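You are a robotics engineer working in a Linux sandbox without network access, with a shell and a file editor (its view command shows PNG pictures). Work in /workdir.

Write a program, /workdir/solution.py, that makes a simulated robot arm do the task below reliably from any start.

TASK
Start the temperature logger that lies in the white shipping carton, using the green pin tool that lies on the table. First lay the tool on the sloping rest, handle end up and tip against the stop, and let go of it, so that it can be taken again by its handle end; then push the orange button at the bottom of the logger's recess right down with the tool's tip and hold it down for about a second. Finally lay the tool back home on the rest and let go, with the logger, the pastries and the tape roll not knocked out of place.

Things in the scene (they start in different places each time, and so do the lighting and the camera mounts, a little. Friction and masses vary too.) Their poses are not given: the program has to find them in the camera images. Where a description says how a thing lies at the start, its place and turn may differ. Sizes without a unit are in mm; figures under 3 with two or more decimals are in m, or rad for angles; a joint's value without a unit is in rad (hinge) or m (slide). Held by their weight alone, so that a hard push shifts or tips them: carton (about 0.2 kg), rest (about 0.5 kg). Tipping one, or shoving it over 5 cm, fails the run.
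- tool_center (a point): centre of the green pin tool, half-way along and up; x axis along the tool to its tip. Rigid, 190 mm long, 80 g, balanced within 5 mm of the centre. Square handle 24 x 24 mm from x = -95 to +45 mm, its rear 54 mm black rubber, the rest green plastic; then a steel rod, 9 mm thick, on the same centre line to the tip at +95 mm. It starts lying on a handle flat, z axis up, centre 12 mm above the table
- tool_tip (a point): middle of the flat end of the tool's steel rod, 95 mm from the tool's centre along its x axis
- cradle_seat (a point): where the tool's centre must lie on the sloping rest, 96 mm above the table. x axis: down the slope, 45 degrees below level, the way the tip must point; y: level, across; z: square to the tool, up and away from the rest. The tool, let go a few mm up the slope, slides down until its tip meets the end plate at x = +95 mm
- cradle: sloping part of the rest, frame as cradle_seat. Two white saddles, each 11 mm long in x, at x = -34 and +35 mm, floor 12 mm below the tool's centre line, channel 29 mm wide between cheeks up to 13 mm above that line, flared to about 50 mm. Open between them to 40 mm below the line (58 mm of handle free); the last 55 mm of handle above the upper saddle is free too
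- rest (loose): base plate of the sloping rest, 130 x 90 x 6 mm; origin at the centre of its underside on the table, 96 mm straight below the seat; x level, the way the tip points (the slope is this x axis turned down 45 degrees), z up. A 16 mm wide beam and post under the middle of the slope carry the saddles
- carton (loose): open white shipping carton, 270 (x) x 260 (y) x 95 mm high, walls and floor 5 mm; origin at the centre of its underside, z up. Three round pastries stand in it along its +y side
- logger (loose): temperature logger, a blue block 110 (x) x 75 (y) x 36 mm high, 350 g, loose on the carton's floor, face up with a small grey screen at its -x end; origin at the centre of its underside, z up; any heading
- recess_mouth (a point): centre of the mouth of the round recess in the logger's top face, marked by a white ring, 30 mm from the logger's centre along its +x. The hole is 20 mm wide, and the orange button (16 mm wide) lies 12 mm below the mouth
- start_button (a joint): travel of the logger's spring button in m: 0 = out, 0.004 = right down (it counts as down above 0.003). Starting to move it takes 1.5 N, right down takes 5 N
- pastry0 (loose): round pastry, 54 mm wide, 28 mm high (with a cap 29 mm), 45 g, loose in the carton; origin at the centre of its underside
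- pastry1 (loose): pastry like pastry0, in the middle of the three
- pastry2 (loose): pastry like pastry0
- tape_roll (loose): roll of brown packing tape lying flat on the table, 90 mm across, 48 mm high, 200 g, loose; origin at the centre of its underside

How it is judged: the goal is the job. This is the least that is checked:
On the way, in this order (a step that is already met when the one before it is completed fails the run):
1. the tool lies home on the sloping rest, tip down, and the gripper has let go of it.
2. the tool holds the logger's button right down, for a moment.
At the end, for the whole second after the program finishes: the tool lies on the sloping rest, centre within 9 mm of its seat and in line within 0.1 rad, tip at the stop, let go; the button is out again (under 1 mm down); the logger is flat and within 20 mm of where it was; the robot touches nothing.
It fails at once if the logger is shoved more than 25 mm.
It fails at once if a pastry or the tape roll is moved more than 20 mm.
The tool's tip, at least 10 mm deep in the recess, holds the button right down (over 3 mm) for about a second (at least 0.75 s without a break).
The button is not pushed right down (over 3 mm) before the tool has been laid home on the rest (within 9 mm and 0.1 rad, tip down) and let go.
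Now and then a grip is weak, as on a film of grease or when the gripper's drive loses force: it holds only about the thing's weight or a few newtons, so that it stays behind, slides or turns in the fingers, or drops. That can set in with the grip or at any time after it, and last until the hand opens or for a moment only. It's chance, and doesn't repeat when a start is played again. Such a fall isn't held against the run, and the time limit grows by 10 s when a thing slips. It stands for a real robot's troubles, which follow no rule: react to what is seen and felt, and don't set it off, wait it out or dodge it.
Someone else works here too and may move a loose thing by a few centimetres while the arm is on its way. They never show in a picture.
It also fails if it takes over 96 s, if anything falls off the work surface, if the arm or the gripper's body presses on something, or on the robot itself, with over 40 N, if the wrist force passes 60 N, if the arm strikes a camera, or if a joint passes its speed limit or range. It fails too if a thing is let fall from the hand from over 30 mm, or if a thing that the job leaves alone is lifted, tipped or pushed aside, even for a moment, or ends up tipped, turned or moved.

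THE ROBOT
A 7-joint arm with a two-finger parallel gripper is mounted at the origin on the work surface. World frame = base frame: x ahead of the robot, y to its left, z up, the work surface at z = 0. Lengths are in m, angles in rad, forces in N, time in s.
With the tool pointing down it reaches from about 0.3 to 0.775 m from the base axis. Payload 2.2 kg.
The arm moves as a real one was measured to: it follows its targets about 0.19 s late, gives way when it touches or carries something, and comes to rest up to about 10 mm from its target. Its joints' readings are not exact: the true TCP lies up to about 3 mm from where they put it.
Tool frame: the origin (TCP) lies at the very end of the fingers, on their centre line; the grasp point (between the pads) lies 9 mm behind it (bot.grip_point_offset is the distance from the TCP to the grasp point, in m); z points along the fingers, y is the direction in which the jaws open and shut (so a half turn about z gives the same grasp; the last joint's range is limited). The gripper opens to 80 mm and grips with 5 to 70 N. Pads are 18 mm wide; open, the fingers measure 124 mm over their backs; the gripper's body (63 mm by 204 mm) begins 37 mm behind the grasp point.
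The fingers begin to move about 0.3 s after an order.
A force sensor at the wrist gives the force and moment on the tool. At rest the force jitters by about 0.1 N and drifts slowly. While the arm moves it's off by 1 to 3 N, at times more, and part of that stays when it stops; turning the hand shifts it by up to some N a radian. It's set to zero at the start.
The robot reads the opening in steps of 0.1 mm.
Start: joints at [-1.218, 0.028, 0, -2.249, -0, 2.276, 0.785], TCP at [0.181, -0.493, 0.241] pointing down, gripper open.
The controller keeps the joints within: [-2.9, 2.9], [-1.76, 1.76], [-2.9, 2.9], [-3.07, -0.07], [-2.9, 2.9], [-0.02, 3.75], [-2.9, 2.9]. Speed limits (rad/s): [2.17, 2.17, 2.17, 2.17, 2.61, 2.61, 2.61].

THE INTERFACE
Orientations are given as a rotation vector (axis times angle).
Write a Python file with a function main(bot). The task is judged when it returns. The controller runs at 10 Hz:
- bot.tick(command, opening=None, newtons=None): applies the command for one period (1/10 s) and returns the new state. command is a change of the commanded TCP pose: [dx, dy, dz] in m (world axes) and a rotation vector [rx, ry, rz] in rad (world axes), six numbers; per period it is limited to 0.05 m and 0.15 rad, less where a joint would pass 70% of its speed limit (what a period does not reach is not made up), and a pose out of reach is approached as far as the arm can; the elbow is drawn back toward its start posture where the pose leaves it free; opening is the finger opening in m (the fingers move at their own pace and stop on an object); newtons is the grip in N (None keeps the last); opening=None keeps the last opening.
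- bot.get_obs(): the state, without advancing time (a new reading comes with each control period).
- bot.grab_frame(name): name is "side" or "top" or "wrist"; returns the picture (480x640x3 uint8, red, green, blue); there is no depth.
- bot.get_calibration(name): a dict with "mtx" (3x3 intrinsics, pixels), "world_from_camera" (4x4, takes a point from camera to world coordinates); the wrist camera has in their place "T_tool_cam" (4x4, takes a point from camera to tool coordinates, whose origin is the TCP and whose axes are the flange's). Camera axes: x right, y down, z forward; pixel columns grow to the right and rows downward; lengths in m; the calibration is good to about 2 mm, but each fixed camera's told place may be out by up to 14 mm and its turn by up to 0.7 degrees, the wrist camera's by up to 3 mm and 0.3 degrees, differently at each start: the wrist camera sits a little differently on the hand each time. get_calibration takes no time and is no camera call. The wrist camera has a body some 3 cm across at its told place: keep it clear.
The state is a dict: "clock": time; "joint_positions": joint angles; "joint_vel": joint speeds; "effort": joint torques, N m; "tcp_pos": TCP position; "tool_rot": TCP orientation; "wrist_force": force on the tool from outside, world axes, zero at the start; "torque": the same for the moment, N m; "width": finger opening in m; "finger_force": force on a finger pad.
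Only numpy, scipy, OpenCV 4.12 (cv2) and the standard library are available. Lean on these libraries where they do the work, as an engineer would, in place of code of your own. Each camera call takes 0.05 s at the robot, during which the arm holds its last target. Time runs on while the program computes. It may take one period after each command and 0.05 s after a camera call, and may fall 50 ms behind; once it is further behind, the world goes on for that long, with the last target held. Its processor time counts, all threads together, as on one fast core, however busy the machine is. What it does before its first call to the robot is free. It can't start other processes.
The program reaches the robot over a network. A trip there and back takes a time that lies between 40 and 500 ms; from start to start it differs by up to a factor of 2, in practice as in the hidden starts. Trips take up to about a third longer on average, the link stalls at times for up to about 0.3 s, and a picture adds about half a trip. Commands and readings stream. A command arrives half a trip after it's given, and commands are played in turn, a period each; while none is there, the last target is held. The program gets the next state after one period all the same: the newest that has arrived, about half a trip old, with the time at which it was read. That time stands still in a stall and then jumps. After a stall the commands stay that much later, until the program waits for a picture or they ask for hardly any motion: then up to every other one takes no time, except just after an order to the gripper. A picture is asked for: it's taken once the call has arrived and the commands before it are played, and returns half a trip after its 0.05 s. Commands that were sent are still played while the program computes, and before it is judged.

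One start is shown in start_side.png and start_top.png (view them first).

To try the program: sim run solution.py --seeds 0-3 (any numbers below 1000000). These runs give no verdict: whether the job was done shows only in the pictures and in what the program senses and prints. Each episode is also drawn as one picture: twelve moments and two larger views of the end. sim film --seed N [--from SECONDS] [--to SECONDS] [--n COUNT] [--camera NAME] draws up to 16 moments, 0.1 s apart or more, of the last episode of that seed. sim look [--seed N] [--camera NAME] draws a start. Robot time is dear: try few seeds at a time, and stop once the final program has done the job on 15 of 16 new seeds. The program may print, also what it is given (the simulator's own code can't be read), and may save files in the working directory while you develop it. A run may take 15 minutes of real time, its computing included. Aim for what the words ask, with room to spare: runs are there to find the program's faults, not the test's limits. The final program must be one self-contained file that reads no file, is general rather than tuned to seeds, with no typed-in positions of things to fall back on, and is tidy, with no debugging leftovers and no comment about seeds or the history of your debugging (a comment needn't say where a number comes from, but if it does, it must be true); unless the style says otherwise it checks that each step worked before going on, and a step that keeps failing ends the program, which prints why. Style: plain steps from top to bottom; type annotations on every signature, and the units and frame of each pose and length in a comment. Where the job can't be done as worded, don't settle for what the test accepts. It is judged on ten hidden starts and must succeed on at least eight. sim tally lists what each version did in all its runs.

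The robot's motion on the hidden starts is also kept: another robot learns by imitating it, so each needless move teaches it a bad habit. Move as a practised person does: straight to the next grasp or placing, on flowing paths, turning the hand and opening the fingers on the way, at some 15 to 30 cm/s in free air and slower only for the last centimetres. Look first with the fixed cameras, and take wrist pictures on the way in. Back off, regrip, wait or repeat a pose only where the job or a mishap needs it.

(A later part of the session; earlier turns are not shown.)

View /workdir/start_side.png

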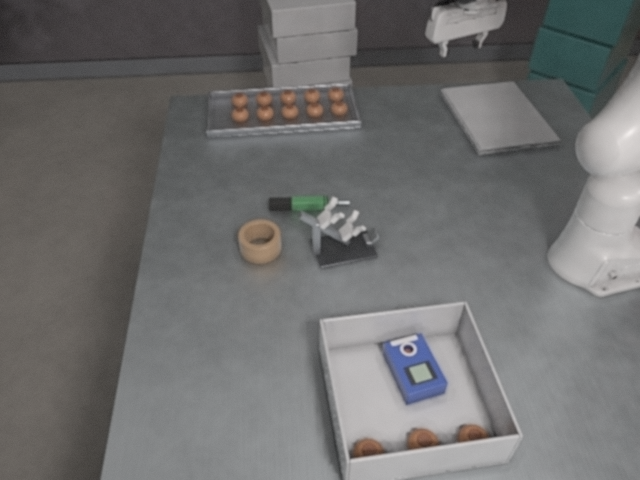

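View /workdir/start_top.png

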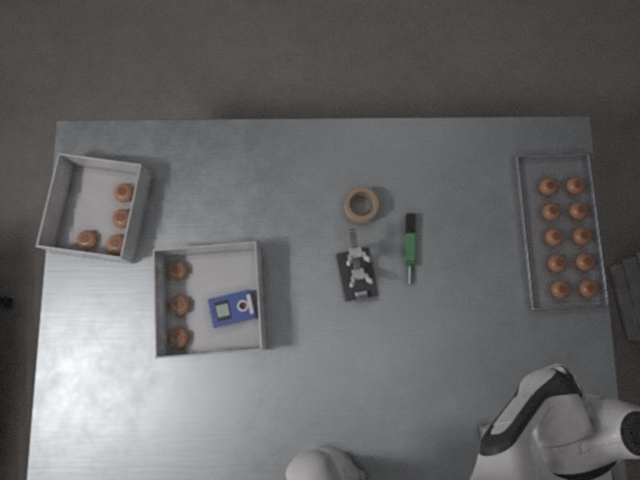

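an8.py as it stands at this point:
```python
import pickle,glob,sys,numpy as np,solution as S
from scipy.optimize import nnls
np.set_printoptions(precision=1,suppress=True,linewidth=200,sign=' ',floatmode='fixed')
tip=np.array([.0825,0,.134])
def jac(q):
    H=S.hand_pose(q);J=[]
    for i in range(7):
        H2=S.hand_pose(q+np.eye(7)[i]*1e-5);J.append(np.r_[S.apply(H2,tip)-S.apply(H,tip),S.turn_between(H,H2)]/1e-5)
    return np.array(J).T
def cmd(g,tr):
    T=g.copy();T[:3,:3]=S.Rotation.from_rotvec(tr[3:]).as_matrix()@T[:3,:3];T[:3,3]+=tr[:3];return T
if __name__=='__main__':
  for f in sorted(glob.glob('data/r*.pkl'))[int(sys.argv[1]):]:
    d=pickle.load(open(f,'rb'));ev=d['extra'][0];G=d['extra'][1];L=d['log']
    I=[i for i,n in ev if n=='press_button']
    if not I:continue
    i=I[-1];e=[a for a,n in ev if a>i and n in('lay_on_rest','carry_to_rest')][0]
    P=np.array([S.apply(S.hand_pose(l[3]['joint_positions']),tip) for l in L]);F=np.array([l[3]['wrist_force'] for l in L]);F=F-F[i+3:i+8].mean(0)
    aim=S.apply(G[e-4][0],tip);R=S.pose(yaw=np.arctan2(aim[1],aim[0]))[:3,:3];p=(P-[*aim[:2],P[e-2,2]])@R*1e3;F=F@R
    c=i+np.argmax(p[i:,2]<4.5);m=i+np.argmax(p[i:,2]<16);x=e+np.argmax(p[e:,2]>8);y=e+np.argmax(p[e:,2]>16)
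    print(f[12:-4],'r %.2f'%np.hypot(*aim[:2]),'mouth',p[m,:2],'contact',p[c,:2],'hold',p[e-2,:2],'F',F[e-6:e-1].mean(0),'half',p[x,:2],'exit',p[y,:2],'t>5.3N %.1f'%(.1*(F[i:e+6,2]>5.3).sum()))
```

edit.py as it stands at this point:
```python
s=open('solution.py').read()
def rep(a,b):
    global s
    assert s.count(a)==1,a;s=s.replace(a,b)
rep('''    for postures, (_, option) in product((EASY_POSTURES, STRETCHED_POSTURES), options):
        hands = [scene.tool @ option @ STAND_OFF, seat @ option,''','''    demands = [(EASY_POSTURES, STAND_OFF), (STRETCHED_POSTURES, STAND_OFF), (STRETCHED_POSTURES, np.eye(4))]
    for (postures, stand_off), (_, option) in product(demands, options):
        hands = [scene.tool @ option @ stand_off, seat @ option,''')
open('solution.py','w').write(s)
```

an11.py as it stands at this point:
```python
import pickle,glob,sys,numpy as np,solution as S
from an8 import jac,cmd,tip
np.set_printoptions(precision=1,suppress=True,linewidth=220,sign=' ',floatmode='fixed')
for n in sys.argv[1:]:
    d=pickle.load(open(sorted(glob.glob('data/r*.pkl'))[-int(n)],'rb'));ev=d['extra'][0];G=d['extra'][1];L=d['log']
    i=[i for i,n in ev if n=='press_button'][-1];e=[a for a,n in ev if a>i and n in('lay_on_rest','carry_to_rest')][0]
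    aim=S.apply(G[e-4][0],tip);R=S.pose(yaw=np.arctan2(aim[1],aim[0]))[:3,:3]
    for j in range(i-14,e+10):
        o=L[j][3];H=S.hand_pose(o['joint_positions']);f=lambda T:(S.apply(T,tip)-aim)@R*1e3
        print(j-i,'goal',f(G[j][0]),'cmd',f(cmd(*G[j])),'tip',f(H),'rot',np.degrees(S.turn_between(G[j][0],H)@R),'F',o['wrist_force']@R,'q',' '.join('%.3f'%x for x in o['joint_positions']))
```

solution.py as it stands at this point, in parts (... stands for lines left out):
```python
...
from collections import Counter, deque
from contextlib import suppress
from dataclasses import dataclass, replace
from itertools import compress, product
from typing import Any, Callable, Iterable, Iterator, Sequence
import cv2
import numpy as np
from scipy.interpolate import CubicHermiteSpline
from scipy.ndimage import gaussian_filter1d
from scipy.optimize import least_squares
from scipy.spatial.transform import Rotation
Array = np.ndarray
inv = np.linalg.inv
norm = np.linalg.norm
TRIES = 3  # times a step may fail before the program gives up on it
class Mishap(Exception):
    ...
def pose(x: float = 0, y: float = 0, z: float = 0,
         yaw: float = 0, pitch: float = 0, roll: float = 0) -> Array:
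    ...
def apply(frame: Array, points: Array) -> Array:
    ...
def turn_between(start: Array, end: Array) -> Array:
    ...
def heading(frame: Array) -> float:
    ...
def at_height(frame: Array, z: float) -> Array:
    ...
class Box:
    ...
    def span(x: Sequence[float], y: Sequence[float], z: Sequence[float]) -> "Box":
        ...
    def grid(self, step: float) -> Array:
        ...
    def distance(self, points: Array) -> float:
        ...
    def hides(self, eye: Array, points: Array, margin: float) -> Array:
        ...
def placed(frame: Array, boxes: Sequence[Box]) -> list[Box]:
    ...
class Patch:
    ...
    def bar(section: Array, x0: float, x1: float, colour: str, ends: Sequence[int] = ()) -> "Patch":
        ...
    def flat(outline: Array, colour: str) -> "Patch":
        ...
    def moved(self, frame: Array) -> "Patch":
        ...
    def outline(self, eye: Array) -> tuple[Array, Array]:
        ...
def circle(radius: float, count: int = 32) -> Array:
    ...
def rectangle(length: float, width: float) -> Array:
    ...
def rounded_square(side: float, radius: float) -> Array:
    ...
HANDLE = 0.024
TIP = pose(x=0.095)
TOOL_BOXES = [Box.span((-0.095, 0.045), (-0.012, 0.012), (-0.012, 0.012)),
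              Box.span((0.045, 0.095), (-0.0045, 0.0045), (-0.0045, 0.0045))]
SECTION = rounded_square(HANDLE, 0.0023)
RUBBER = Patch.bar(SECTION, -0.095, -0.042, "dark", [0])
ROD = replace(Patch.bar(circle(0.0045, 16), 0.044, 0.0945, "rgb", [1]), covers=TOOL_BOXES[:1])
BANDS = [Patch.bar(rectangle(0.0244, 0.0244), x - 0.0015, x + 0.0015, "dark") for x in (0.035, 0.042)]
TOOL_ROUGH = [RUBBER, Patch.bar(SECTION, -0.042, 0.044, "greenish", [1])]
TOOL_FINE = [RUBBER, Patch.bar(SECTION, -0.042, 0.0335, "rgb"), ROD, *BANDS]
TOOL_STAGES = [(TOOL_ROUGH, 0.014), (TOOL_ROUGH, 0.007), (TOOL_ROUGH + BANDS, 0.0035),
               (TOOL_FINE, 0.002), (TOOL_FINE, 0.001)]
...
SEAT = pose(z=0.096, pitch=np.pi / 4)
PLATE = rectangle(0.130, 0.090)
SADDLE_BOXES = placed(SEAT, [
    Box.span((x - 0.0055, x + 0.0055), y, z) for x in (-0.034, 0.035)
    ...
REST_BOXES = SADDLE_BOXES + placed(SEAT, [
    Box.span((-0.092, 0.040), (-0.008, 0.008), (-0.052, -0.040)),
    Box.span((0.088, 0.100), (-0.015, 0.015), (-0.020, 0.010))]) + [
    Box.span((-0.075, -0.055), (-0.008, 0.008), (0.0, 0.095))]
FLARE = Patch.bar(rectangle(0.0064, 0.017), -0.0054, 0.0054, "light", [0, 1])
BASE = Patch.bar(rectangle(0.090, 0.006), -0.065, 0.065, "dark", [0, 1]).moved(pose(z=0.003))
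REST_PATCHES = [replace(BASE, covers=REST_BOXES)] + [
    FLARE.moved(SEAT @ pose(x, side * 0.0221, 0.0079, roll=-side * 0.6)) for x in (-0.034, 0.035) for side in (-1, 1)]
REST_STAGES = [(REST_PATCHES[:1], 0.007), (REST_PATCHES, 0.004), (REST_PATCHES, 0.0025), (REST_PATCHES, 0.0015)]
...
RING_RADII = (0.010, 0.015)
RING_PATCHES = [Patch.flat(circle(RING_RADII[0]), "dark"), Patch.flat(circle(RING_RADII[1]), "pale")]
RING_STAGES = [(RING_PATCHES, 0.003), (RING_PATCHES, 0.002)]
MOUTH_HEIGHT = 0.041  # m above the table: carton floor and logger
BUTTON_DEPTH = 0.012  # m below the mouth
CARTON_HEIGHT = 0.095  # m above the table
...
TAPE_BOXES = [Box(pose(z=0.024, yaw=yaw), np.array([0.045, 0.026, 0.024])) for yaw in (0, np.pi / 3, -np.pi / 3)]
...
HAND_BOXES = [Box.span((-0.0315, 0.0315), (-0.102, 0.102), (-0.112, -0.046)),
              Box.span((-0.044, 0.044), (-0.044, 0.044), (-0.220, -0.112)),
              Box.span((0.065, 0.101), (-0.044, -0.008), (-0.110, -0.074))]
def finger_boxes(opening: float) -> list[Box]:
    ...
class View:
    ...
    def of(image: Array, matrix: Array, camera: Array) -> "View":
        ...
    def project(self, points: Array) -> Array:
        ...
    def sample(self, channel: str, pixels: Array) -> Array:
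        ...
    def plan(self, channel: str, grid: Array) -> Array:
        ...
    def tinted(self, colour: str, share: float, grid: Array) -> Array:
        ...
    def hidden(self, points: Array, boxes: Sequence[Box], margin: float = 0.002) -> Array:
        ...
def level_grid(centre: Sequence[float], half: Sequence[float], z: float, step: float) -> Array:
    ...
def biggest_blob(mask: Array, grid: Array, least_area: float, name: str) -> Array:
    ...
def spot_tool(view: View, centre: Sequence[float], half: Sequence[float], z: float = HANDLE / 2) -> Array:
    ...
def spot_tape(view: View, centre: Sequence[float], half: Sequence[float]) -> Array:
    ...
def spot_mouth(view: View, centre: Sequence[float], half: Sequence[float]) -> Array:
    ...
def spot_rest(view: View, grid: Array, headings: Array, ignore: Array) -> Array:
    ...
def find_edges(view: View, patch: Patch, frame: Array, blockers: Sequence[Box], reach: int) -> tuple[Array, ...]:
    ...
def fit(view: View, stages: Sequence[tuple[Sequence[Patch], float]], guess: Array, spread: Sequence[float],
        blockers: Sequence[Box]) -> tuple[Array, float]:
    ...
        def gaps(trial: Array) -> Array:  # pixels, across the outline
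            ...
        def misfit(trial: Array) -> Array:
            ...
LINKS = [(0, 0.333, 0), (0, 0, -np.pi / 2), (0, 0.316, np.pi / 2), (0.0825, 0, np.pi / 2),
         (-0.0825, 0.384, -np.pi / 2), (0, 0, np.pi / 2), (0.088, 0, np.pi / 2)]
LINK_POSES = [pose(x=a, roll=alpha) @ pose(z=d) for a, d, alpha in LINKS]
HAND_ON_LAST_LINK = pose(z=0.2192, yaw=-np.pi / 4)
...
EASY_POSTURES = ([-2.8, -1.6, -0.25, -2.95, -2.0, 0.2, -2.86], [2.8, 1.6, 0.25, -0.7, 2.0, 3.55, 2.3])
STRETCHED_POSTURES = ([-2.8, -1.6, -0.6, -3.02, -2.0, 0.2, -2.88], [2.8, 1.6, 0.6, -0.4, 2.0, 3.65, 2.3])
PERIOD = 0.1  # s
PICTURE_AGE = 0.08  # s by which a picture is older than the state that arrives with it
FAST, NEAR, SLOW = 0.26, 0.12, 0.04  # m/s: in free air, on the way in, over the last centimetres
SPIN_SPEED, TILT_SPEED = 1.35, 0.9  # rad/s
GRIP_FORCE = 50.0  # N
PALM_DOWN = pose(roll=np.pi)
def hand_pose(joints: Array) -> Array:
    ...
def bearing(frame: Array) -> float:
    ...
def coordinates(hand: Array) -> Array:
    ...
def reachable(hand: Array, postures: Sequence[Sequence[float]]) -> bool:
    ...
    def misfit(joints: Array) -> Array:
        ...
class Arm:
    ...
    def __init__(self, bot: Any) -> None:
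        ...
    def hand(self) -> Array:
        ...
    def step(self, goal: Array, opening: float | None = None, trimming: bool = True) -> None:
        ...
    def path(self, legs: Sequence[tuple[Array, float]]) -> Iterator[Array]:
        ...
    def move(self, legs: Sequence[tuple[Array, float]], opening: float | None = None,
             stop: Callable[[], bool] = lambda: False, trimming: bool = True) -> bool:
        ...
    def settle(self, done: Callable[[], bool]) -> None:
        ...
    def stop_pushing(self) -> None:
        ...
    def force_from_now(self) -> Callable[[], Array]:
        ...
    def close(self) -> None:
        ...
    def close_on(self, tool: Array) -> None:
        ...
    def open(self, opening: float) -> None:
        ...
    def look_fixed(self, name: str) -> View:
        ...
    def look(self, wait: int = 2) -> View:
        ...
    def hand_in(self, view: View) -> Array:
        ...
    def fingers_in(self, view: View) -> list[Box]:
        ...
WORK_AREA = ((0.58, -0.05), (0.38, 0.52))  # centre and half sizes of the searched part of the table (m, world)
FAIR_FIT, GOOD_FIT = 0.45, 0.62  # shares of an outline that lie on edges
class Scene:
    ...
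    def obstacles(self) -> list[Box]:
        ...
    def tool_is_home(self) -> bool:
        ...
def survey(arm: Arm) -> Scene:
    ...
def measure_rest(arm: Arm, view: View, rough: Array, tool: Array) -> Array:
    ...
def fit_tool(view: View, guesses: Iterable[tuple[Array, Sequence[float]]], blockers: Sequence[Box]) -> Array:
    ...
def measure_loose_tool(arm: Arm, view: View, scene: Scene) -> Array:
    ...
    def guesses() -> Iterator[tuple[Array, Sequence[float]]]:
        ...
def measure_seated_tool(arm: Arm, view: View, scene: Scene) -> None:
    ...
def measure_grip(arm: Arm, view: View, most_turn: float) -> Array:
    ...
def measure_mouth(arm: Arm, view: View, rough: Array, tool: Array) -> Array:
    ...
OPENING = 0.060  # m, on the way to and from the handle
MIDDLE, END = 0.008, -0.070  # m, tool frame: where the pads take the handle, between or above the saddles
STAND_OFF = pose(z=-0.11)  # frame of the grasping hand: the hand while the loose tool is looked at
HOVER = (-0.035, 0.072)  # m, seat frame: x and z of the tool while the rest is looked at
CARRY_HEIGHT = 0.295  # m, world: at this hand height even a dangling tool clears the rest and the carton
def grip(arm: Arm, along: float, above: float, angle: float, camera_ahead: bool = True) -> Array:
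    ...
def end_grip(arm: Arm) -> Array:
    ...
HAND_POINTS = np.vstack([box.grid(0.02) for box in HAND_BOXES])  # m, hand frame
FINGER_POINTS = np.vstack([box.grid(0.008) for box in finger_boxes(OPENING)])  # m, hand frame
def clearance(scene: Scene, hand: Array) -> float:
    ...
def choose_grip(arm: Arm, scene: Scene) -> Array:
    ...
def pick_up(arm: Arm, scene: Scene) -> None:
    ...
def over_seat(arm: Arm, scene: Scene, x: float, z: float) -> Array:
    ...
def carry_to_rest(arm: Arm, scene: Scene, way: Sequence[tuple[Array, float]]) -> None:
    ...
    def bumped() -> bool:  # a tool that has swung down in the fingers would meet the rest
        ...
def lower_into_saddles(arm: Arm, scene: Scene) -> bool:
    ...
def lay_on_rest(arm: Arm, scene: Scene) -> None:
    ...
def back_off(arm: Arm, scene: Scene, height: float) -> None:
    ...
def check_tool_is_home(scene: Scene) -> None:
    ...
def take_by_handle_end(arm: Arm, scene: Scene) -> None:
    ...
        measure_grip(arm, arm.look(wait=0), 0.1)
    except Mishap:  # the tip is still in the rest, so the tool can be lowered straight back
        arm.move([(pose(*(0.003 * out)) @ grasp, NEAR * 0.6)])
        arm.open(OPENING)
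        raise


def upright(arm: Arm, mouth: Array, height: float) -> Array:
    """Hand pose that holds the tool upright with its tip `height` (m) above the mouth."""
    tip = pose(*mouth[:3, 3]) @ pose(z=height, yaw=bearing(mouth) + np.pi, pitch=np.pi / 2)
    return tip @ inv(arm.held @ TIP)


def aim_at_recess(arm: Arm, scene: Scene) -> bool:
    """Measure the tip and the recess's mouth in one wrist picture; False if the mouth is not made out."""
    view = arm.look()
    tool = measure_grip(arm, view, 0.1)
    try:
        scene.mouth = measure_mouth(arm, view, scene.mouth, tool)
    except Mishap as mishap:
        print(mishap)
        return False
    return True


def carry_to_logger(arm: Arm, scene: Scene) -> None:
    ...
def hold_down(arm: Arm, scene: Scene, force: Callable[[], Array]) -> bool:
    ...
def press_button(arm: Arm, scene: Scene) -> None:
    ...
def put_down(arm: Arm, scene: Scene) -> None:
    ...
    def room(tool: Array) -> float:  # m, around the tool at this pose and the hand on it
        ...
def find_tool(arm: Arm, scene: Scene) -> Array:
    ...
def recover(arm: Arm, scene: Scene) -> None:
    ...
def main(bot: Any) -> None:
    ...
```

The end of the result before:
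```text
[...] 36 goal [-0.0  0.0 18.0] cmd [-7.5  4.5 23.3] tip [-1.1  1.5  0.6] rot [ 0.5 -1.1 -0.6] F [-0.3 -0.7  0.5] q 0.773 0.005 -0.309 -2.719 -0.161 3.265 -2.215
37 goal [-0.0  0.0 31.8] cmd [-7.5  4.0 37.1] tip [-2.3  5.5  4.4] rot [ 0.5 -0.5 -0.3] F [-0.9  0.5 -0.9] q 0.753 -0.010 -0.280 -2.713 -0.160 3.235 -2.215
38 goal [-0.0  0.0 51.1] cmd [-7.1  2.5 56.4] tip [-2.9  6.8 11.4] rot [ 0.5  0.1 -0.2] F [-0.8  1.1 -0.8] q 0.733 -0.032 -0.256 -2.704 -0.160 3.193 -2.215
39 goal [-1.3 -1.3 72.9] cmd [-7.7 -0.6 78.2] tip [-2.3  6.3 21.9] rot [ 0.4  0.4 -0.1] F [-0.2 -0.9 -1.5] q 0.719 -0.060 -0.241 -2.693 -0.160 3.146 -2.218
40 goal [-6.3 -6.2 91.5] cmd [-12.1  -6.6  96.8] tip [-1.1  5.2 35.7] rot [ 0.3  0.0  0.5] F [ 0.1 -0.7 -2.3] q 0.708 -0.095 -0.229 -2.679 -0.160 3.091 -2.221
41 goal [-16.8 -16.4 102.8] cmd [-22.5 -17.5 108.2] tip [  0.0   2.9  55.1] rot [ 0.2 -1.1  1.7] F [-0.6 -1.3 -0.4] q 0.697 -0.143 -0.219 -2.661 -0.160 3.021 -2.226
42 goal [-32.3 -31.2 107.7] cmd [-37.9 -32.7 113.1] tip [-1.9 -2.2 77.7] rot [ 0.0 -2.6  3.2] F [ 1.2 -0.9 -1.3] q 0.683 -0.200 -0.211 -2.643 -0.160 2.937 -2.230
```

```bash
cd /workdir && cat > an12.py <<'E'
import numpy as np,solution as S
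from an8 import jac,tip
from scipy.optimize import least_squares
np.set_printoptions(precision=1,suppress=True,linewidth=220,sign=' ',floatmode='fixed')
class A:
    class bot:grip_point_offset=.0088
held=S.inv(S.end_grip(A));f=np.array([.55,.87,.64,1.28,.84,.3,.56])
for dl in (0,20,35,50,70,90,-35):
  for r in (.46,.5,.56,.63,.7):
    yaw=np.pi-np.radians(dl);h=S.pose(r,0,.028,yaw,np.pi/2)@S.inv(held@S.TIP)
    def m(q):
        e=S.hand_pose(q)-h;return np.r_[e[:3,3],.2*e[:3,:3].ravel(),.01*q[2]]
    q=least_squares(m,[0,.2,0,-2.3,0,2.6,-2.3+np.radians(dl)]).x;J=jac(q);H=S.hand_pose(q);rr=S.apply(H,np.array([0,0,-.112]))-S.apply(H,tip)
    Jf=J.copy();Jf[:3]+=np.cross(J[3:].T,rr).T
    K=np.diag([40,30,50,25,35,25,10.])+Jf.T@np.diag([750]*3+[15]*3)@Jf;G=J[:3]@np.linalg.inv(K);R=S.pose(yaw=yaw)[:3,:3]
    dq=np.linalg.pinv(J)@[0,0,1,0,0,0];s=np.tanh(dq*2)
    W=np.diag([1,1,1,.2,.2,.2])@Jf
    print(dl,r,'q',' '.join('%5.2f'%x for x in q),'smin %.3f'%np.linalg.svd(W)[1][-1],'dq/dz',dq,'9N',G@J[:3].T@[0,0,9]@R*1e3,'rev',G@(-2*f*s)@R*1e3,'band',np.abs(R.T@G*f).sum(1)*1e3)
E
python an12.py
```

```text
0 0.46 q  0.00 -0.08 -0.00 -2.83  0.00  3.27 -2.36 smin 0.010 dq/dz [ 0.0 -3.6 -0.0 -0.0  0.0 -3.6 -0.0] 9N [-9.3 -0.0 11.3] rev [-5.7 -0.0 -3.5] band [ 5.8  5.0  2.4]
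0 0.5 q  0.00  0.01 -0.00 -2.71  0.00  3.24 -2.36 smin 0.002 dq/dz [ 0.0 -3.2 -0.0 -0.0 -0.0 -3.1  0.0] 9N [-8.9 -0.0 11.6] rev [-6.1  0.0 -3.4] band [ 6.1  4.9  2.3]
0 0.56 q -0.00  0.15 -0.00 -2.51 -0.00  3.18 -2.36 smin 0.018 dq/dz [-0.0 -2.7  0.0 -0.0 -0.0 -2.6  0.0] 9N [-8.2 -0.0 11.9] rev [-6.5 -0.0 -3.1] band [ 6.5  4.9  2.2]
0 0.63 q -0.00  0.30 -0.00 -2.27 -0.00  3.10 -2.36 smin 0.037 dq/dz [-0.0 -2.2  0.0 -0.0 -0.0 -2.2  0.0] 9N [-7.7 -0.0 12.2] rev [-6.9 -0.0 -2.8] band [ 6.9  4.9  2.0]
0 0.7 q -0.00  0.46 -0.00 -2.01 -0.00  2.99 -2.36 smin 0.057 dq/dz [-0.0 -1.9  0.0 -0.0 -0.0 -1.9  0.0] 9N [-7.3 -0.0 12.4] rev [-7.2 -0.0 -2.5] band [ 7.2  5.0  1.9]
20 0.46 q -0.13 -0.09  0.00 -2.68 -1.27  3.03 -0.90 smin 0.029 dq/dz [  1.5  -3.5  -0.6  -2.1  10.8  -0.9 -10.2] 9N [-8.1 -2.3 11.1] rev [-10.0  -8.7  -3.1] band [ 5.6  7.6  2.7]
20 0.5 q -0.11  0.01  0.00 -2.57 -1.17  3.01 -0.98 smin 0.031 dq/dz [ 0.3 -3.1  0.5 -1.7  9.1 -0.9 -8.5] 9N [-7.6 -2.1 11.4] rev [-11.4  -7.7  -3.0] band [ 6.0  7.5  2.6]
20 0.56 q -0.08  0.15  0.00 -2.40 -1.01  2.99 -1.12 smin 0.036 dq/dz [-1.1 -2.6  1.9 -1.1  6.3 -1.3 -6.0] 9N [-7.0 -2.1 11.7] rev [-12.7  -7.9  -2.7] band [ 6.8  7.4  2.4]
20 0.63 q -0.05  0.30 -0.00 -2.19 -0.81  2.94 -1.30 smin 0.046 dq/dz [-1.5 -2.2  2.0 -0.5  3.3 -1.7 -3.4] 9N [-6.5 -2.0 12.0] rev [-12.9  -5.8  -2.4] band [ 7.8  7.3  2.3]
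20 0.7 q -0.02  0.46 -0.00 -1.95 -0.62  2.86 -1.47 smin 0.062 dq/dz [-0.9 -1.9  1.3 -0.2  1.5 -1.7 -1.8] 9N [-6.3 -2.0 12.2] rev [-11.3  -3.2  -2.1] band [ 8.6  7.3  2.2]
35 0.46 q -0.05 -0.10  0.00 -2.67 -1.16  2.84 -0.71 smin 0.047 dq/dz [ 0.9 -3.1 -0.3 -1.0  6.3 -1.2 -6.0] 9N [-7.2 -3.6 10.9] rev [-10.0 -10.5  -3.4] band [ 6.5  7.7  3.0]
35 0.5 q -0.04  0.00  0.00 -2.55 -1.11  2.83 -0.76 smin 0.049 dq/dz [ 0.3 -2.7  0.3 -0.8  5.4 -1.1 -5.2] 9N [-6.7 -3.3 11.2] rev [-10.9 -10.3  -3.3] band [ 6.8  7.8  2.9]
35 0.56 q -0.02  0.14  0.00 -2.37 -1.01  2.81 -0.85 smin 0.054 dq/dz [-0.4 -2.4  0.9 -0.6  4.1 -1.3 -4.0] 9N [-6.2 -3.0 11.6] rev [-11.4  -9.8  -2.9] band [ 7.2  7.9  2.7]
35 0.63 q -0.00  0.31  0.00 -2.14 -0.88  2.76 -0.98 smin 0.062 dq/dz [-0.7 -2.0  1.1 -0.3  2.6 -1.5 -2.7] 9N [-5.7 -2.8 11.8] rev [-11.5  -7.9  -2.5] band [ 7.8  8.0  2.5]
35 0.7 q  0.01  0.47 -0.00 -1.89 -0.74  2.69 -1.11 smin 0.076 dq/dz [-0.6 -1.8  0.9 -0.1  1.5 -1.5 -1.8] 9N [-5.4 -2.6 12.0] rev [-11.1  -5.6  -2.1] band [ 8.7  8.2  2.4]
50 0.46 q  0.03 -0.09  0.00 -2.63 -1.03  2.66 -0.54 smin 0.065 dq/dz [ 0.6 -2.8 -0.0 -0.4  4.1 -1.5 -4.1] 9N [-5.8 -4.4 10.7] rev [ -8.3 -11.1  -3.8] band [ 6.9  7.3  3.3]
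50 0.5 q  0.04  0.01 -0.00 -2.51 -1.00  2.65 -0.58 smin 0.068 dq/dz [ 0.2 -2.5  0.3 -0.3  3.5 -1.4 -3.6] 9N [-5.5 -4.1 11.0] rev [ -8.5 -10.9  -3.7] band [ 7.2  7.5  3.1]
50 0.56 q  0.04  0.16 -0.00 -2.32 -0.93  2.63 -0.65 smin 0.073 dq/dz [-0.2 -2.2  0.5 -0.2  2.7 -1.4 -2.9] 9N [-5.1 -3.7 11.3] rev [ -8.7 -10.1  -3.3] band [ 7.5  7.7  3.0]
50 0.63 q  0.04  0.32  0.00 -2.08 -0.84  2.58 -0.75 smin 0.081 dq/dz [-0.4 -1.9  0.7 -0.1  1.8 -1.4 -2.1] 9N [-4.7 -3.3 11.6] rev [-9.1 -8.4 -2.8] band [ 7.8  8.0  2.8]
50 0.7 q  0.05  0.50 -0.00 -1.82 -0.74  2.51 -0.86 smin 0.093 dq/dz [-0.3 -1.7  0.6  0.0  1.1 -1.5 -1.5] 9N [-4.5 -3.0 11.8] rev [-9.5 -6.7 -2.3] band [ 8.2  8.4  2.8]
70 0.46 q  0.11 -0.05 -0.00 -2.55 -0.85  2.44 -0.34 smin 0.090 dq/dz [ 0.3 -2.4  0.1  0.0  2.4 -1.8 -2.6] 9N [-3.8 -4.8 10.3] rev [-5.2 -9.5 -4.5] band [ 6.8  7.6  3.6]
70 0.5 q  0.11  0.05 -0.00 -2.42 -0.83  2.43 -0.37 smin 0.092 dq/dz [ 0.1 -2.2  0.2  0.1  2.0 -1.7 -2.3] 9N [-3.7 -4.4 10.6] rev [-5.5 -9.4 -4.2] band [ 6.9  7.8  3.4]
70 0.56 q  0.10  0.20 -0.00 -2.23 -0.80  2.40 -0.43 smin 0.097 dq/dz [-0.1 -1.9  0.4  0.1  1.6 -1.6 -1.9] 9N [-3.5 -3.9 11.0] rev [-6.1 -9.0 -3.7] band [ 7.0  8.0  3.2]
70 0.63 q  0.10  0.37 -0.00 -1.97 -0.74  2.34 -0.51 smin 0.105 dq/dz [-0.1 -1.7  0.4  0.1  1.1 -1.5 -1.5] 9N [-3.4 -3.5 11.3] rev [-7.0 -8.2 -3.1] band [ 7.1  8.1  3.1]
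70 0.7 q  0.10  0.56 -0.00 -1.68 -0.68  2.26 -0.60 smin 0.110 dq/dz [-0.1 -1.5  0.3  0.2  0.7 -1.5 -1.2] 9N [-3.4 -3.2 11.6] rev [-7.2 -7.2 -2.7] band [ 7.2  8.3  3.1]
90 0.46 q  0.15  0.02 -0.00 -2.44 -0.69  2.25 -0.14 smin 0.112 dq/dz [ 0.1 -2.2  0.2  0.3  1.4 -2.0 -1.8] 9N [-2.1 -4.4 10.0] rev [-4.5 -8.9 -4.8] band [ 5.9  8.7  3.7]
90 0.5 q  0.14  0.12 -0.00 -2.31 -0.67  2.23 -0.17 smin 0.114 dq/dz [ 0.1 -2.0  0.2  0.3  1.1 -1.9 -1.6] 9N [-2.1 -4.1 10.3] rev [-4.7 -8.9 -4.5] band [ 5.9  8.9  3.5]
90 0.56 q  0.13  0.27 -0.00 -2.10 -0.65  2.18 -0.22 smin 0.118 dq/dz [-0.0 -1.7  0.2  0.3  0.9 -1.7 -1.3] 9N [-2.2 -3.7 10.7] rev [-5.1 -8.7 -4.0] band [ 5.8  9.0  3.4]
90 0.63 q  0.12  0.45 -0.00 -1.83 -0.62  2.11 -0.29 smin 0.117 dq/dz [-0.0 -1.5  0.2  0.3  0.6 -1.6 -1.1] 9N [-2.3 -3.3 11.0] rev [-5.1 -8.0 -3.5] band [ 5.7  9.2  3.3]
90 0.7 q  0.12  0.65 -0.00 -1.50 -0.58  2.01 -0.38 smin 0.104 dq/dz [-0.0 -1.3  0.1  0.4  0.4 -1.5 -0.9] 9N [-2.5 -3.1 11.3] rev [-4.4 -6.7 -3.4] band [ 5.8  9.3  3.3]
-35 0.46 q  0.05 -0.10 -0.00 -2.67  1.16  2.84 -4.00 smin 0.047 dq/dz [-0.9 -3.1  0.3 -1.0 -6.3 -1.2  6.0] 9N [-7.2  3.6 10.9] rev [-10.0  10.5  -3.4] band [ 6.5  7.7  3.0]
-35 0.5 q  0.04  0.00 -0.00 -2.55  1.11  2.83 -3.96 smin 0.049 dq/dz [-0.3 -2.7 -0.3 -0.8 -5.4 -1.1  5.2] 9N [-6.7  3.3 11.2] rev [-10.9  10.3  -3.3] band [ 6.8  7.8  2.9]
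-35 0.56 q  0.02  0.14  0.00 -2.37  1.01  2.81 -3.86 smin 0.054 dq/dz [ 0.4 -2.4 -0.9 -0.6 -4.1 -1.3  4.0] 9N [-6.2  3.0 11.6] rev [-11.4   9.8  -2.9] band [ 7.2  7.9  2.7]
-35 0.63 q  0.00  0.31 -0.00 -2.14  0.88  2.76 -3.74 smin 0.062 dq/dz [ 0.7 -2.0 -1.1 -0.3 -2.6 -1.5  2.7] 9N [-5.7  2.8 11.8] rev [-11.5   7.9  -2.5] band [ 7.8  8.0  2.5]
-35 0.7 q -0.01  0.47 -0.00 -1.89  0.74  2.69 -3.60 smin 0.076 dq/dz [ 0.6 -1.8 -0.9 -0.1 -1.5 -1.5  1.8] 9N [-5.4  2.6 12.0] rev [-11.1   5.6  -2.1] band [ 8.7  8.2  2.4]
```

```bash
cd /workdir && cat > edit.py <<'E'
s=open('solution.py').read()
def between(a,b,new):
    global s
    i=s.index(a);j=s.index(b,i) if b else len(s);s=s[:i]+new+s[j:]
between('def upright(','def aim_at_recess(','''def upright(arm: Arm, mouth: Array, height: float) -> Array:
    """Hand pose that holds the tool upright with its tip `height` (m) above the mouth.

    The hand keeps to the arm's own vertical plane: the wrist is nearly straight here, and any
    twist out of that plane would swing the joints far.
    """
    slant = np.arctan2(arm.held[0, 0], arm.held[2, 0])  # rad, between the fingers and the tool
    hand = pose(yaw=np.pi, pitch=slant) @ PALM_DOWN
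    outward, sideways, upward = (hand @ arm.held @ TIP)[:3, 3]  # m, from the hand to the tip
    radius = norm(mouth[:2, 3])
    return pose(yaw=bearing(mouth) - sideways / radius) @ pose(radius - outward, 0, mouth[2, 3] + height - upward) @ hand


''')
open('solution.py','w').write(s)
E
python edit.py; echo "# b" >> dev.py; sim run dev.py --seeds 7,12,8 > o.txt; grep -v -e 'fit ' -e held -e ' open ' o.txt; python an8.py -3; sim tally | tail -2; for n in 1 2 3; do python an11.py $n | awk 'NR%4==0' | sed 's/goal.*tip/tip/'; echo; done
```

```text
seed 7: ran (35.33 s, 0.87 s of it while the program computed)
  peaks (forces smoothed over 0.04 s; joint_speed as a share of its limit): {'wrist_N': 7.94, 'joint_speed': 0.55}
  printed:
    0.0 pick_up
      5.8 close_on err [-0.6 -0.6 -1.4] [0.3 0.1 0.4] F [-0.3  0.   0.3] w 0.023738000000000002 ff 49.9 q [-0.32  0.88 -0.11 -1.55 -0.35  2.04  0.17]
    5.8 carry_to_rest
    8.3 lay_on_rest
    8.7 lower_into_saddles
       seat offset [-3.2  0.9  4.5]
    11.7 back_off
    15.8 take_by_handle_end
      17.8 close_on err [-0.5 -0.4 -0.9] [-0.   0.1  0.2] F [-0.6 -0.3  0.6] w 0.023452 ff 49.9 q [-0.26  0.21 -0.12 -2.28 -0.03  2.23 -2.46]
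    18.7 carry_to_logger
    22.7 press_button
    26.2 carry_to_rest
    29.6 lay_on_rest
    30.0 lower_into_saddles
       seat offset [-4.8  0.4  4.3]
    32.7 back_off
    done at 33.9 s: the logger is started and the tool lies home on the rest
    /workdir/data/r1799220192.1.pkl
seed 12: ran (42.03 s, 1.06 s of it while the program computed)
  peaks (forces smoothed over 0.04 s; joint_speed as a share of its limit): {'wrist_N': 8.47, 'joint_speed': 0.6}
  printed:
    0.0 pick_up
      6.0 close_on err [-0.4  0.5  3.1] [0.  0.1 0. ] F [-0.3 -0.  -0.5] w 0.023738000000000002 ff 49.7 q [-0.54  1.07 -0.04 -1.17 -0.19  1.97  0.21]
    6.0 carry_to_rest
    8.5 lay_on_rest
    8.9 lower_into_saddles
       seat offset [-3.5  0.2  4.8]
    11.8 back_off
    15.8 take_by_handle_end
      17.8 close_on err [-3.   1.5 -2.4] [-0.   1.   0.1] F [-1.9  0.2  1.4] w 0.023452 ff 49.7 q [-0.29  0.88  0.12 -1.16 -0.22  1.8  -2.64]
    18.7 carry_to_logger
    22.7 press_button
    26.3 carry_to_rest
    29.5 lay_on_rest
    30.1 lower_into_saddles
       seat offset [-14.9   1.9  11.3]
    the tool caught on the rest
    33.5 lower_into_saddles
       seat offset [-16.6   5.6  11.4]
    the tool caught on the rest
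    36.7 lower_into_saddles
       seat offset [-4.7  0.9  3.3]
    39.4 back_off
    done at 40.6 s: the logger is started and the tool lies home on the rest
    /workdir/data/r1799220201.2.pkl
seed 8: ran (33.85 s, 0.89 s of it while the program computed)
  peaks (forces smoothed over 0.04 s; joint_speed as a share of its limit): {'wrist_N': 8.57, 'joint_speed': 0.62}; upsets: ['pin_tool was moved 16 mm at 3.0 s']
  printed:
    0.0 pick_up
      6.6 close_on err [-2.   0.7  0. ] [ 0.1 -0.   0.5] F [0.9 0.7 0.7] w 0.023738000000000002 ff 49.7 q [-0.68  0.82  0.18 -1.67  0.13  2.03 -1.92]
    6.6 carry_to_rest
    9.0 lay_on_rest
    9.4 lower_into_saddles
       seat offset [-1.4 -0.8  3. ]
    12.8 back_off
    14.8 take_by_handle_end
      16.8 close_on err [-4.3 -0.1  1.9] [ 0.1 -0.   0.2] F [0.2 1.3 0.4] w 0.023452 ff 50.0 q [-0.14  0.98  0.02 -0.98 -0.03  1.7  -2.32]
    17.8 carry_to_logger
    21.6 press_button
    25.2 carry_to_rest
    28.2 lay_on_rest
    28.7 lower_into_saddles
       seat offset [-8.8  0.3  3.1]
    31.2 back_off
    done at 32.4 s: the logger is started and the tool lies home on the rest
    /workdir/data/r1799220195.2.pkl
seed 7 drawn, picture: /workdir/pics/film_39_7.png
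seed 8 drawn, picture: /workdir/pics/film_39_8.png
seed 12 drawn, picture: /workdir/pics/film_39_12.png
3 run
0192.1 r 0.50 mouth [ 1.0 -2.7] contact [-2.4 -0.7] hold [-2.2 -0.2] F [-0.4 -0.9  8.5] half [-5.5  1.3] exit [-5.3  1.7] t>5.3N 1.4
0195.2 r 0.54 mouth [-1.5  0.0] contact [-0.2 -0.1] hold [ 0.3  0.1] F [-0.4  0.2  9.1] half [-1.9 -0.1] exit [-2.6  0.4] t>5.3N 1.2
0201.2 r 0.48 mouth [ 1.9 -0.7] contact [ 1.3  0.1] hold [ 2.0  0.5] F [-1.0  0.7  9.3] half [ 1.8  1.3] exit [ 1.0  1.9] t>5.3N 1.3
version 12, dev.py: 3 runs, on seeds 7-8,12; peak wrist force 9 N, highest fall 1 mm, largest shift of a thing to be left alone 1 mm
The program as it stands hasn't run.
-11 tip [-23.1  11.8  91.0] rot [ 0.0  1.6  0.5] F [ 0.4  1.1 -1.1] q 0.114 -0.346 0.257 -2.698 0.218 2.793 -2.513
-7 tip [-20.0  11.3  93.9] rot [ 0.3  0.3  0.6] F [-0.4  0.7 -0.5] q 0.132 -0.361 0.240 -2.718 0.218 2.827 -2.500
-3 tip [-4.6 -1.0 65.3] rot [ 0.1 -0.8 -0.2] F [-0.3 -0.2 -1.6] q 0.133 -0.254 0.216 -2.722 0.188 2.958 -2.488
1 tip [-4.1 -1.2 31.7] rot [-0.0  0.3  0.1] F [ 0.4  0.3 -0.6] q 0.141 -0.152 0.205 -2.722 0.152 3.041 -2.471
5 tip [-2.8 -0.7 29.7] rot [-0.1  0.3  0.1] F [-0.1  0.2 -0.9] q 0.159 -0.142 0.184 -2.721 0.126 3.049 -2.451
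9 tip [ 1.5 -0.5 21.6] rot [-0.1 -0.1 -0.1] F [-0.4  0.2 -0.8] q 0.171 -0.110 0.169 -2.721 0.105 3.090 -2.434
13 tip [ 1.9 -0.7  5.5] rot [-0.0  0.1 -0.1] F [-0.3  0.1 -0.8] q 0.179 -0.060 0.155 -2.721 0.078 3.137 -2.415
17 tip [ 1.7  0.1 -1.4] rot [ 0.1  0.1 -0.0] F [-0.2  0.9 -0.2] q 0.197 -0.038 0.137 -2.722 0.072 3.159 -2.412
21 tip [ 1.3  0.9 -6.6] rot [-0.1 -0.8  0.1] F [ 0.0 -0.1  3.3] q 0.200 -0.026 0.128 -2.739 0.035 3.203 -2.382
25 tip [ 1.9  1.1 -7.4] rot [ 0.1 -1.6 -0.4] F [-0.9 -0.4  7.3] q 0.027 -0.025 0.327 -2.749 0.143 3.229 -2.457
29 tip [ 2.0  0.5 -7.5] rot [-0.0 -1.9 -0.4] F [-1.4  0.9  8.7] q 0.020 -0.025 0.337 -2.753 0.159 3.240 -2.470
33 tip [ 2.0  0.4 -7.5] rot [ 0.0 -1.9 -0.5] F [-1.4  1.0  8.4] q 0.051 -0.025 0.306 -2.754 0.159 3.240 -2.470
37 tip [ 1.8  1.3  2.2] rot [ 0.3 -0.6 -0.4] F [ 0.0 -0.2 -0.8] q 0.128 -0.053 0.225 -2.732 0.159 3.168 -2.470
41 tip [  1.3   2.0  46.2] rot [ 0.5 -1.5  0.5] F [-1.6  0.9 -0.2] q 0.157 -0.170 0.186 -2.684 0.155 2.970 -2.470

-11 tip [-24.5  -6.3  92.4] rot [ 0.1  0.7 -0.5] F [-0.4  0.8 -1.1] q 0.159 -0.195 0.144 -2.597 0.074 2.915 -2.397
-7 tip [-23.3  -7.9  93.4] rot [ 0.0 -3.1 -1.1] F [-0.1  1.1 -0.9] q 0.165 -0.195 0.135 -2.597 0.074 2.918 -2.403
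-3 tip [-11.4  -1.2  76.4] rot [ 0.3 -2.0 -0.2] F [-0.4  0.8 -0.9] q 0.176 -0.110 0.133 -2.541 0.064 2.918 -2.404
1 tip [ 0.0 -3.2 38.2] rot [ 0.0 -0.9  0.7] F [-0.0  1.5 -1.5] q 0.184 0.015 0.119 -2.505 0.034 2.987 -2.404
5 tip [ 7.2 -2.3 31.6] rot [-0.2 -0.6  0.5] F [ 0.4  0.7 -0.6] q 0.211 0.050 0.090 -2.482 -0.007 2.995 -2.365
9 tip [  1.8   0.5  21.3] rot [-0.0  0.7 -0.1] F [ 0.4  1.6 -1.5] q 0.230 0.068 0.073 -2.482 -0.029 2.995 -2.331
13 tip [-1.5  0.0  7.6] rot [-0.0  0.6 -0.2] F [-0.0  1.2 -0.6] q 0.242 0.093 0.058 -2.497 -0.040 3.035 -2.321
17 tip [-0.4 -0.0 -0.6] rot [ 0.0 -0.0 -0.2] F [ 0.8  0.3 -0.7] q 0.250 0.112 0.048 -2.507 -0.041 3.076 -2.321
21 tip [-0.9 -0.0 -4.4] rot [-0.1 -1.0 -0.1] F [ 0.3  0.9  3.6] q 0.265 0.116 0.033 -2.527 -0.045 3.116 -2.319
25 tip [-0.1  0.1 -5.3] rot [-0.1 -1.7 -0.0] F [ 0.2  0.9  7.8] q 0.279 0.117 0.019 -2.538 -0.047 3.142 -2.317
29 tip [ 0.3  0.1 -5.4] rot [-0.1 -2.0 -0.0] F [-0.0  1.2  8.6] q 0.286 0.117 0.012 -2.541 -0.047 3.149 -2.317
33 tip [ 0.4  0.1 -5.3] rot [-0.1 -2.0 -0.0] F [-0.3  0.9  6.8] q 0.289 0.116 0.009 -2.541 -0.047 3.149 -2.317
37 tip [-2.7  0.1  8.0] rot [-0.2 -0.3 -0.2] F [ 0.0  0.6 -1.1] q 0.289 0.083 0.011 -2.518 -0.042 3.063 -2.317
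41 tip [-1.1  0.1 41.0] rot [-0.2 -4.8  2.6] F [ 1.6  1.0 -0.7] q 0.289 0.017 0.014 -2.480 -0.025 2.938 -2.324

-11 tip [-37.1  -2.0  96.6] rot [-0.9  1.1 -0.7] F [-1.0  0.6 -0.5] q 0.306 -0.358 0.224 -2.736 0.150 2.879 -2.442
-7 tip [-32.8  -1.7  94.9] rot [-0.3  0.7 -1.0] F [-0.7 -0.0 -0.1] q 0.328 -0.344 0.196 -2.736 0.150 2.900 -2.442
-3 tip [-4.6  1.2 66.9] rot [ 0.6 -0.4 -0.6] F [-0.6 -1.0  0.7] q 0.365 -0.195 0.158 -2.694 0.150 3.026 -2.455
1 tip [  0.3   0.2  30.2] rot [ 0.5  0.3  0.1] F [-0.1  0.5 -0.7] q 0.403 -0.076 0.120 -2.684 0.150 3.121 -2.477
5 tip [ 3.5 -0.7 29.5] rot [-0.1  0.2  0.9] F [-0.3 -0.2 -1.0] q 0.407 -0.067 0.112 -2.678 0.121 3.128 -2.468
9 tip [ 5.0 -1.7 22.4] rot [-0.4 -0.1  0.4] F [-0.5 -0.2 -1.0] q 0.387 -0.045 0.115 -2.683 0.024 3.160 -2.383
13 tip [ 1.0 -2.7  8.7] rot [-0.6 -0.0 -0.2] F [-0.2 -0.1  0.5] q 0.303 -0.013 0.153 -2.692 -0.199 3.202 -2.195
17 tip [-1.4  1.3  0.2] rot [ 0.2 -0.0 -0.8] F [-0.6  0.0 -0.4] q 0.249 0.009 0.191 -2.696 -0.280 3.229 -2.114
21 tip [-2.6  0.2 -4.4] rot [ 0.5 -0.8 -0.8] F [-0.4 -1.6  3.4] q 0.477 0.018 -0.018 -2.718 -0.162 3.272 -2.214
25 tip [-2.3  0.2 -5.8] rot [ 0.6 -1.6 -0.7] F [-0.4 -1.5  7.5] q 0.500 0.022 -0.033 -2.732 -0.118 3.303 -2.250
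29 tip [-2.2 -0.0 -5.8] rot [ 0.6 -1.9 -0.7] F [-0.7 -0.9  7.7] q 0.501 0.022 -0.033 -2.737 -0.107 3.314 -2.259
33 tip [-2.2 -0.2 -5.9] rot [ 0.6 -2.0 -0.8] F [-0.8 -0.3  8.0] q 0.502 0.022 -0.033 -2.738 -0.102 3.317 -2.263
37 tip [-1.9  1.7 -4.4] rot [ 0.2 -1.7  0.1] F [-0.8 -0.5  2.9] q 0.610 0.018 -0.136 -2.732 -0.109 3.301 -2.267
41 tip [-4.4  1.1 38.0] rot [-0.2 -0.5  1.9] F [-0.1 -1.6 -0.7] q 0.599 -0.104 -0.116 -2.675 -0.104 3.062 -2.269
```

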